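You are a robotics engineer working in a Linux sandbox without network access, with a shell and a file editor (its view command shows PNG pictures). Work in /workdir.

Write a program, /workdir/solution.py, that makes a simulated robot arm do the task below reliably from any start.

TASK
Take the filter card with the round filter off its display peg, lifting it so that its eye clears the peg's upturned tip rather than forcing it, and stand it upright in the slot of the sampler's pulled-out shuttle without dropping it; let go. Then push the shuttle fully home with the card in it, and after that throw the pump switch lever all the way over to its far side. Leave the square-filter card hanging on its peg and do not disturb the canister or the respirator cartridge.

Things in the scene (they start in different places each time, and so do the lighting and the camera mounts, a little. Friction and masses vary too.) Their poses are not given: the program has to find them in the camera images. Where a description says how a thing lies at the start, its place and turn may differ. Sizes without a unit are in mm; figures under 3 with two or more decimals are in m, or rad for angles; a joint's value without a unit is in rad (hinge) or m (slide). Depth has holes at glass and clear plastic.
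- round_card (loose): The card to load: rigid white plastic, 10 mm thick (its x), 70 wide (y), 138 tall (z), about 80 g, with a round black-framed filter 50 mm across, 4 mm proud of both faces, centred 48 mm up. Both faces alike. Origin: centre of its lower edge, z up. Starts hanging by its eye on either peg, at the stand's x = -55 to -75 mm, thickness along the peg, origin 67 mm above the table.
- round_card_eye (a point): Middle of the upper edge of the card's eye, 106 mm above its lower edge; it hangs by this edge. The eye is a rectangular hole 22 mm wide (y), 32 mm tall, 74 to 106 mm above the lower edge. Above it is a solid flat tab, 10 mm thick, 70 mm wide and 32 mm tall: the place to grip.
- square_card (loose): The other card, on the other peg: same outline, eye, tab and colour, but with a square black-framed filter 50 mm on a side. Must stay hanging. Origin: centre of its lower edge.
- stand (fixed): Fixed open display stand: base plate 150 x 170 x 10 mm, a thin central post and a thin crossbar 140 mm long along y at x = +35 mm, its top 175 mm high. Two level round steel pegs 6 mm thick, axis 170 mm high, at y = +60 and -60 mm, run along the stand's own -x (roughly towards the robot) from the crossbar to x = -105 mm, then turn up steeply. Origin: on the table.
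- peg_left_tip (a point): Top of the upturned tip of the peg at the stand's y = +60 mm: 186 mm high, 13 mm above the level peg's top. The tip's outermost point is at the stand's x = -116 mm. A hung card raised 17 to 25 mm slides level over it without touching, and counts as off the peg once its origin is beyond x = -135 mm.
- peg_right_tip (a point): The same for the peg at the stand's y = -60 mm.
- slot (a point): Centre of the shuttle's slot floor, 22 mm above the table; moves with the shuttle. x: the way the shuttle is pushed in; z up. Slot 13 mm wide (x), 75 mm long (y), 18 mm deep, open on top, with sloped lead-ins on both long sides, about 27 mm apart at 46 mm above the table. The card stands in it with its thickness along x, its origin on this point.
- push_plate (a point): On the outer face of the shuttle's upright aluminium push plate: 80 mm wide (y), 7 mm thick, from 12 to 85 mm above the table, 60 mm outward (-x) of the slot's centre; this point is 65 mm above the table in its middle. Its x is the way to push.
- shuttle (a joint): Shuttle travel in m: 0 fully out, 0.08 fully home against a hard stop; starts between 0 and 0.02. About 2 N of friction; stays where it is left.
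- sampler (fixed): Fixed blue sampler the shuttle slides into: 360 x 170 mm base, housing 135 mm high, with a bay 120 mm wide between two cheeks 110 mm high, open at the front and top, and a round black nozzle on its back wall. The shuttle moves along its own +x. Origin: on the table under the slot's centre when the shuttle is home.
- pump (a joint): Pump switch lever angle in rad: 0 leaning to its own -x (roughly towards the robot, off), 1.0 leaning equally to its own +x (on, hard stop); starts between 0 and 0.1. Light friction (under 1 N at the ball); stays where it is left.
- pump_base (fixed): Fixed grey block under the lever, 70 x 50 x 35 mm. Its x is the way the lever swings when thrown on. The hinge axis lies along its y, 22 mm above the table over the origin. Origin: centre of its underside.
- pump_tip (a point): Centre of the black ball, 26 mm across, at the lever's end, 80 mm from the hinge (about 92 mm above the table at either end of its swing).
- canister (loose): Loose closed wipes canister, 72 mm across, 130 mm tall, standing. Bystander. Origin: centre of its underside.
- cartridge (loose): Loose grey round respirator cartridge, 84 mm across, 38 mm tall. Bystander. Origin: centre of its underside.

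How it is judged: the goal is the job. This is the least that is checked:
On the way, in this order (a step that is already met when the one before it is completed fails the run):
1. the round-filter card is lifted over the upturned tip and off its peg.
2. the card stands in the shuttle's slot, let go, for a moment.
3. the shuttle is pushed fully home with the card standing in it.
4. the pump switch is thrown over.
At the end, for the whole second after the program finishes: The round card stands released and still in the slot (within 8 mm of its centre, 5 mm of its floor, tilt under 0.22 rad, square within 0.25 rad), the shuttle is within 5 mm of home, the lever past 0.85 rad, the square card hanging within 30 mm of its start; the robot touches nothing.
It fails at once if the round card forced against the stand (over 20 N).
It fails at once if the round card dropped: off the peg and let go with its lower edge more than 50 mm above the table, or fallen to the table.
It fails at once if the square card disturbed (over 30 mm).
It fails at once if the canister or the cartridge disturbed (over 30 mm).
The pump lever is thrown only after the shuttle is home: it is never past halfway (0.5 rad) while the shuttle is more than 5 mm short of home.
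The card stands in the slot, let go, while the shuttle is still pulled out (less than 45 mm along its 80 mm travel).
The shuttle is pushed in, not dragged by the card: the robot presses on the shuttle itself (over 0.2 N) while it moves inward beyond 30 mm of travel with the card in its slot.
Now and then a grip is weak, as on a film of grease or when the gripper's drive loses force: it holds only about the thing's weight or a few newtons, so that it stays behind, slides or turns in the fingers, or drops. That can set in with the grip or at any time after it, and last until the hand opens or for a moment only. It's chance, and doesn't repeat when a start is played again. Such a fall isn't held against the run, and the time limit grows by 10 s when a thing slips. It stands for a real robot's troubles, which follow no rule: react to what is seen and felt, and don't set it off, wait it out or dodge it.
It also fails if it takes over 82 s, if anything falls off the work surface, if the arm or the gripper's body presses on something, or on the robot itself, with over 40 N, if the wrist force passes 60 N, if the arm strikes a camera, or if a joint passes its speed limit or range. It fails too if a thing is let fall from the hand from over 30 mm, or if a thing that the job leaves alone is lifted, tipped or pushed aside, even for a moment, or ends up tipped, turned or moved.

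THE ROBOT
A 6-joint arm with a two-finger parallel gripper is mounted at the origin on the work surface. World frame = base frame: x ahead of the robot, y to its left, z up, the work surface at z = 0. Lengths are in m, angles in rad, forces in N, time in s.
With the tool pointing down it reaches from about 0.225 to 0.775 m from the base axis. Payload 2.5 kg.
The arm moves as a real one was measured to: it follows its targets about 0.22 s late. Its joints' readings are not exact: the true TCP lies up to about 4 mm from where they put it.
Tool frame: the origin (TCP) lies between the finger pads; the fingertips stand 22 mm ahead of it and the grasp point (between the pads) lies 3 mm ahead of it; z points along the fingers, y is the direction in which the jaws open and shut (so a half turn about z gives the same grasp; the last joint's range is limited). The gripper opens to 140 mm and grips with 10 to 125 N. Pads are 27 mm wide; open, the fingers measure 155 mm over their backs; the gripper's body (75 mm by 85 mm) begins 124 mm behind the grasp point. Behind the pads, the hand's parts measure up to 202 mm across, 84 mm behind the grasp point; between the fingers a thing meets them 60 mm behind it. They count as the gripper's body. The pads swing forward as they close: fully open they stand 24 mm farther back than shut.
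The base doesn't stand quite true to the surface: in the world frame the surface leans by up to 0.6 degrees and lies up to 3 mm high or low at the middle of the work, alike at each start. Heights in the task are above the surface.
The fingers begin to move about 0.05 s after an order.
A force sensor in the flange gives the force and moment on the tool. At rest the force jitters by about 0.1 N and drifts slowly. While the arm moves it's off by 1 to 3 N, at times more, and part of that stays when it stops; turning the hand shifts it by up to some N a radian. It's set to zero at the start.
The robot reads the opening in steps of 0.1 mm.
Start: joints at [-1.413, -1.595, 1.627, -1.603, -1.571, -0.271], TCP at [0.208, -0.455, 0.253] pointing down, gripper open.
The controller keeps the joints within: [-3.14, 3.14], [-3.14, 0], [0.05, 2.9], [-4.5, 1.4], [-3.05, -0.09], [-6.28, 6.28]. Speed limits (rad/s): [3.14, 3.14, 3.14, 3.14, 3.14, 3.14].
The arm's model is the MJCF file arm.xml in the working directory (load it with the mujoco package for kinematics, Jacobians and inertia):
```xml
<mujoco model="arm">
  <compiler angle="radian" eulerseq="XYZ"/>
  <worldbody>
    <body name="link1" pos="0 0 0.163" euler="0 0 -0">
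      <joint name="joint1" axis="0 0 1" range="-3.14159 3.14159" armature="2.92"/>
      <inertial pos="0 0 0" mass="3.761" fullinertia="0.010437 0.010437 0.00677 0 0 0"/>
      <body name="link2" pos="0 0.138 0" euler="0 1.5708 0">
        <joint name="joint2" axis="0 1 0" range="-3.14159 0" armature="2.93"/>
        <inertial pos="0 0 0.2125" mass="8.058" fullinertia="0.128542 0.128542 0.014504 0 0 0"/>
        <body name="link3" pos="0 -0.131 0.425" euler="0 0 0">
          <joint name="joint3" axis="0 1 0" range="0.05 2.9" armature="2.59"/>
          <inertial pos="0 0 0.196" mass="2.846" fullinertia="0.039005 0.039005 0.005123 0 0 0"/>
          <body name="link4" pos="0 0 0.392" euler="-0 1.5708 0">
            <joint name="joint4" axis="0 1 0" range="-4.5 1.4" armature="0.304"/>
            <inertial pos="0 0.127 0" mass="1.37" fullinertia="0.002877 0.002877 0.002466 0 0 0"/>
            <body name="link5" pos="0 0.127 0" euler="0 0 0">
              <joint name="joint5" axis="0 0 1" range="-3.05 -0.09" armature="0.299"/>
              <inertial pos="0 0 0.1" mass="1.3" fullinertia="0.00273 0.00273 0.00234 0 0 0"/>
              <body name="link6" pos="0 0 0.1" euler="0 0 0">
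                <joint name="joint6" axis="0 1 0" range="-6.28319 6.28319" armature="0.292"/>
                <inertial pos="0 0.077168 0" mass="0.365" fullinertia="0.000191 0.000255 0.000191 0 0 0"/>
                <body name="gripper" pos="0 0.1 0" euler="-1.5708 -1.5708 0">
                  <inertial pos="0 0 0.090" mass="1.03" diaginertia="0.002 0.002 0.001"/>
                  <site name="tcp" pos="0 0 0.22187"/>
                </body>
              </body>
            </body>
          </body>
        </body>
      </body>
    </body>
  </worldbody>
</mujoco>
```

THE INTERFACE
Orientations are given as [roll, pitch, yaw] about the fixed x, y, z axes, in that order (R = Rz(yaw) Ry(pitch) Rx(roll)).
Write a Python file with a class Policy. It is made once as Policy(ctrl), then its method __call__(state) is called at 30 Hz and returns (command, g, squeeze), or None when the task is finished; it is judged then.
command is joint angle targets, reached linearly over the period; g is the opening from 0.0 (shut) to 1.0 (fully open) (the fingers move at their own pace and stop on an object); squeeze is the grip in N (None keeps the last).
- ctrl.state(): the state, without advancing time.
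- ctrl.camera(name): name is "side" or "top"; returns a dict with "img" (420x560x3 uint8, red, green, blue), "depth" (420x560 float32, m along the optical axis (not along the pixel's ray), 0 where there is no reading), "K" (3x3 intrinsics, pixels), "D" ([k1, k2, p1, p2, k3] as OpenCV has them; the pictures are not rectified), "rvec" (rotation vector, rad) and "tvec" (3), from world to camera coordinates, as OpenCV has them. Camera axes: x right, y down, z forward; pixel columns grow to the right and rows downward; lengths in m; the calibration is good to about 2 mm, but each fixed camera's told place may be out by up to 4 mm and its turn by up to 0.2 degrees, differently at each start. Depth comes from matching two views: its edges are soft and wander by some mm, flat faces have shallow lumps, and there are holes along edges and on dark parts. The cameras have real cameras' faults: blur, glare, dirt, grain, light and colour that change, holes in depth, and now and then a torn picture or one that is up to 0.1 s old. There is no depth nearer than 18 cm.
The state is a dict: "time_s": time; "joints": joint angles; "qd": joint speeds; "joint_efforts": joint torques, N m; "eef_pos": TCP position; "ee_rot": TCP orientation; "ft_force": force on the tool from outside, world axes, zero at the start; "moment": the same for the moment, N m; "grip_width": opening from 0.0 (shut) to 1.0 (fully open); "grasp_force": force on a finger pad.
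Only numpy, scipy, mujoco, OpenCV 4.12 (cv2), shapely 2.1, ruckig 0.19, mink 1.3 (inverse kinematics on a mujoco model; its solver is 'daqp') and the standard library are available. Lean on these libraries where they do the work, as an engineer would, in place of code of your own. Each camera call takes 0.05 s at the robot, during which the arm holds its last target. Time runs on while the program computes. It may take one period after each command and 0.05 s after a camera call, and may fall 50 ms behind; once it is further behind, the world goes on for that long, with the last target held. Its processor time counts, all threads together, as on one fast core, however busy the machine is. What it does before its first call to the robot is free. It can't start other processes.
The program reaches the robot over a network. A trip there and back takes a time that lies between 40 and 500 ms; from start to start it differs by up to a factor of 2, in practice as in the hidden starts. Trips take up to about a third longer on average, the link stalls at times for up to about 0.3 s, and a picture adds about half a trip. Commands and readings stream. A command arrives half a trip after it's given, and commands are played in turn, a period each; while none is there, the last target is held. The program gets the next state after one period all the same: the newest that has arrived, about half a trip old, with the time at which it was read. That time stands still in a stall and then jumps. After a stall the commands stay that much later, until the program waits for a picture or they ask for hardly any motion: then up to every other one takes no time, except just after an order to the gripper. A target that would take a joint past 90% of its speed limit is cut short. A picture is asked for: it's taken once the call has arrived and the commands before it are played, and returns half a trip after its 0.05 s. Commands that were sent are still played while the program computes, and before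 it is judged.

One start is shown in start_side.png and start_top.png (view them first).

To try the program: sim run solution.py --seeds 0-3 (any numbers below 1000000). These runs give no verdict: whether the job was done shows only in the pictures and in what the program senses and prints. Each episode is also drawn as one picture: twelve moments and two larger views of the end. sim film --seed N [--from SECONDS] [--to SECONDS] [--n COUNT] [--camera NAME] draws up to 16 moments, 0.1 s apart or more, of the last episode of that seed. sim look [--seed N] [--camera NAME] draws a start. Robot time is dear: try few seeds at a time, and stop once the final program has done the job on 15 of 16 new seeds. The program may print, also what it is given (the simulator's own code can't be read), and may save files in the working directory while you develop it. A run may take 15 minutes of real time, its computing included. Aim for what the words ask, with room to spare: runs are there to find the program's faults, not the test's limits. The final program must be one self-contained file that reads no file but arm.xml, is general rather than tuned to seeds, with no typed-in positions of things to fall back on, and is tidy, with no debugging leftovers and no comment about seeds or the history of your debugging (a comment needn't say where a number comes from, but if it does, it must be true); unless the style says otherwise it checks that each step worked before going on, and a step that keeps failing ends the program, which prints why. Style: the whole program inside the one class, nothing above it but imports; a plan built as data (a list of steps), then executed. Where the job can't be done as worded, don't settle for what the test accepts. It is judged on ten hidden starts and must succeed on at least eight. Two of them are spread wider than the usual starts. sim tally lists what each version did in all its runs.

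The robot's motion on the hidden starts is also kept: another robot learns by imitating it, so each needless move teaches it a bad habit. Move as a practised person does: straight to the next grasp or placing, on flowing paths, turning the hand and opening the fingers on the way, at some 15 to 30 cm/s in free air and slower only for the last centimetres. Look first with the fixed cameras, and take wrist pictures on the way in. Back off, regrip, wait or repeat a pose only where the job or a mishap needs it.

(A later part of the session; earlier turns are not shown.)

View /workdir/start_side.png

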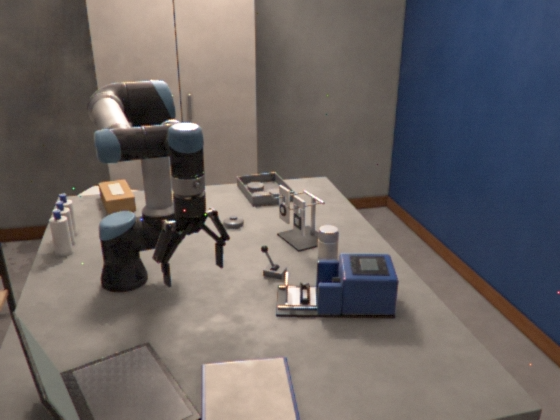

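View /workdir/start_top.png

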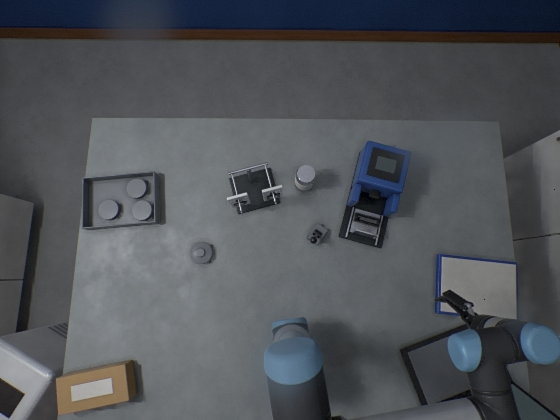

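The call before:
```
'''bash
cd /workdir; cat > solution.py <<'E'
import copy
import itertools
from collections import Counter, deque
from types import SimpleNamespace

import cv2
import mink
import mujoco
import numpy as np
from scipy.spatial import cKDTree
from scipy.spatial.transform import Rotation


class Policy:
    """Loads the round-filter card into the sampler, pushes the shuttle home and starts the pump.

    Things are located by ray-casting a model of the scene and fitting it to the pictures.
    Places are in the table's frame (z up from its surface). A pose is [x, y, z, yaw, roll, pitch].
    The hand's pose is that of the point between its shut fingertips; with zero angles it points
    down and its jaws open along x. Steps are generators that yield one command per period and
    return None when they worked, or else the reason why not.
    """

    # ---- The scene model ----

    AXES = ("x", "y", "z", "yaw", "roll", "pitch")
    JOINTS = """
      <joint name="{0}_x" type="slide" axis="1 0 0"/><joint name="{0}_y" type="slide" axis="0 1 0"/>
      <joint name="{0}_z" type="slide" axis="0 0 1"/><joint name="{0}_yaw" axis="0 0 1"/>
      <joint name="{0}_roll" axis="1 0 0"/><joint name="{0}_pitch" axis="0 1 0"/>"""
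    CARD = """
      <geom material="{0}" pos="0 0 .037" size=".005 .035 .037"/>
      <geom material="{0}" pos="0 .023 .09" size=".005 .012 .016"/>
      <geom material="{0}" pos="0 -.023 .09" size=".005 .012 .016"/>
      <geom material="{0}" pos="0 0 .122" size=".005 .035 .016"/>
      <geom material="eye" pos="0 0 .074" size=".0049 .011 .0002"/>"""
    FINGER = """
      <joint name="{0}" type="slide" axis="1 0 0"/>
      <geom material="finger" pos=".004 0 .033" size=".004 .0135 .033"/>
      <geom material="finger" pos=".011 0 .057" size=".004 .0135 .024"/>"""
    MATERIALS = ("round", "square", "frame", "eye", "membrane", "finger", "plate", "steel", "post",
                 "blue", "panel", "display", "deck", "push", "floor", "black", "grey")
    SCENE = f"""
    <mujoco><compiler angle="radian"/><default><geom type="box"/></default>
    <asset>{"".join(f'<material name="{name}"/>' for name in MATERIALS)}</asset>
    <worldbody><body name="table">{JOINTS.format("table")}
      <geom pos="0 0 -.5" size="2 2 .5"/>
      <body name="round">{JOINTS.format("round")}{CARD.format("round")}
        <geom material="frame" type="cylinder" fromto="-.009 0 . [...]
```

```text
0 0.85 1.13 [-66. -60.] [10.24] clear [ 59.  52. 116. 171.] [-20.43]
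1 1.01 -1.75 [-65.63 -60.  ] [7.8] clear [131. 121. 113. 109.] [-10.66]
2 0.89 1.68 [-59.88 -60.  ] [17.71] clear [154. 145. 121. 112.] [5.7]
3 0.9 1.36 [-75.17  60.  ] [10.38] clear [112.  97.  68.  62.] [-5.07]
4 0.98 0.62 [-69.88 -60.  ] [13.02] clear [184. 181. 161. 108.] [19.35]
5 0.87 1.09 [-59.77 -60.  ] [12.94] clear [113.  98. 114. 112.] [25.42]
6 0.82 2.17 [-57.53  60.  ] [3.49] clear [68. 54. 53. 49.] [-23.42]
7 0.97 1.1 [-56.08 -60.  ] [15.76] clear [107.  88.  89.  96.] [-18.67]
8 1.01 -2.23 [-59.54  60.  ] [11.91] clear [100.  95.  70.  69.] [-23.17]
9 1.03 -1.04 [-60.64  60.  ] [13.79] clear [77. 60. 62. 82.] [-24.2]
10 0.97 1.46 [-67.86 -60.  ] [14.78] clear [41. 40. 40. 42.] [-10.12]
11 0.91 0.64 [-72.37  60.  ] [10.71] clear [114. 110.  93.  93.] [-37.58]
12 0.98 -0.81 [-56.16 -60.  ] [17.21] clear [109. 106.  58.  41.] [26.38]
13 0.93 -0.53 [-56.11 -60.  ] [1.91] clear [127. 107. 108. 119.] [29.97]
14 0.91 0.68 [-63.29  60.  ] [1.58] clear [141. 125. 127.  77.] [13.61]
15 1.06 -1.45 [-62.58  60.  ] [11.78] clear [155. 140.  98.  47.] [4.22]
16 1.04 -0.79 [-72.87 -60.  ] [2.99] clear [124. 101.  96.  70.] [3.29]
17 0.87 -1.47 [-72.14  60.  ] [12.8] clear [ 64.  51. 123.  62.] [3.48]
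18 0.87 -1.12 [-56.64  60.  ] [13.94] clear [152. 149.  93.  41.] [-3.78]
19 0.92 0.73 [-68.35  60.  ] [8.18] clear [113.  91.  88.  58.] [-34.7]
20 1.0 2.39 [-68.63  60.  ] [-0.35] clear [ 88.  73. 116. 116.] [18.22]
21 0.97 0.67 [-64.46  60.  ] [2.37] clear [113. 104.  93.  89.] [-22.09]
22 1.07 1.64 [-67.47  60.  ] [0.53] clear [105.  94. 137. 119.] [-10.16]
23 0.99 -0.84 [-60.38 -60.  ] [10.8] clear [58. 45. 46. 58.] [11.31]
24 1.04 -0.82 [-59.96 -60.  ] [6.32] clear [ 87.  70. 106.  90.] [2.55]
25 0.96 -0.72 [-66.77 -60.  ] [4.68] clear [10.  2.  1.  7.] [-159.04]
26 0.97 0.64 [-71.26 -60.  ] [13.63] clear [121. 113. 132.  96.] [-0.83]
27 0.86 -1.87 [-61.76  60.  ] [16.14] clear [ 75.  55. 113. 126.] [16.98]
28 0.77 -0.36 [-62.13 -60.  ] [9.25] clear [112.  86.  83.  70.] [-3.95]
29 0.99 -0.71 [-60.81  60.  ] [13.58] clear [119.  99. 101.  97.] [11.57]
30 0.96 -0.82 [-75.18 -60.  ] [6.03] clear [106.  99. 106.  97.] [7.06]
31 0.92 -2.12 [-56.94 -60.  ] [6.01] clear [140. 123. 108.  94.] [-11.67]
32 0.92 -0.53 [-62.07  60.  ] [3.64] clear [120. 115. 168. 115.] [5.2]
33 0.92 1.92 [-71.94 -60.  ] [1.82] clear [171. 166. 133.  81.] [-5.85]
34 0.91 0.72 [-66.68  60.  ] [0.45] clear [53. 53. 43. 39.] [-16.71]
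35 1.04 2.69 [-74.79  60.  ] [11.37] clear [193. 185. 166. 157.] [-12.06]
```

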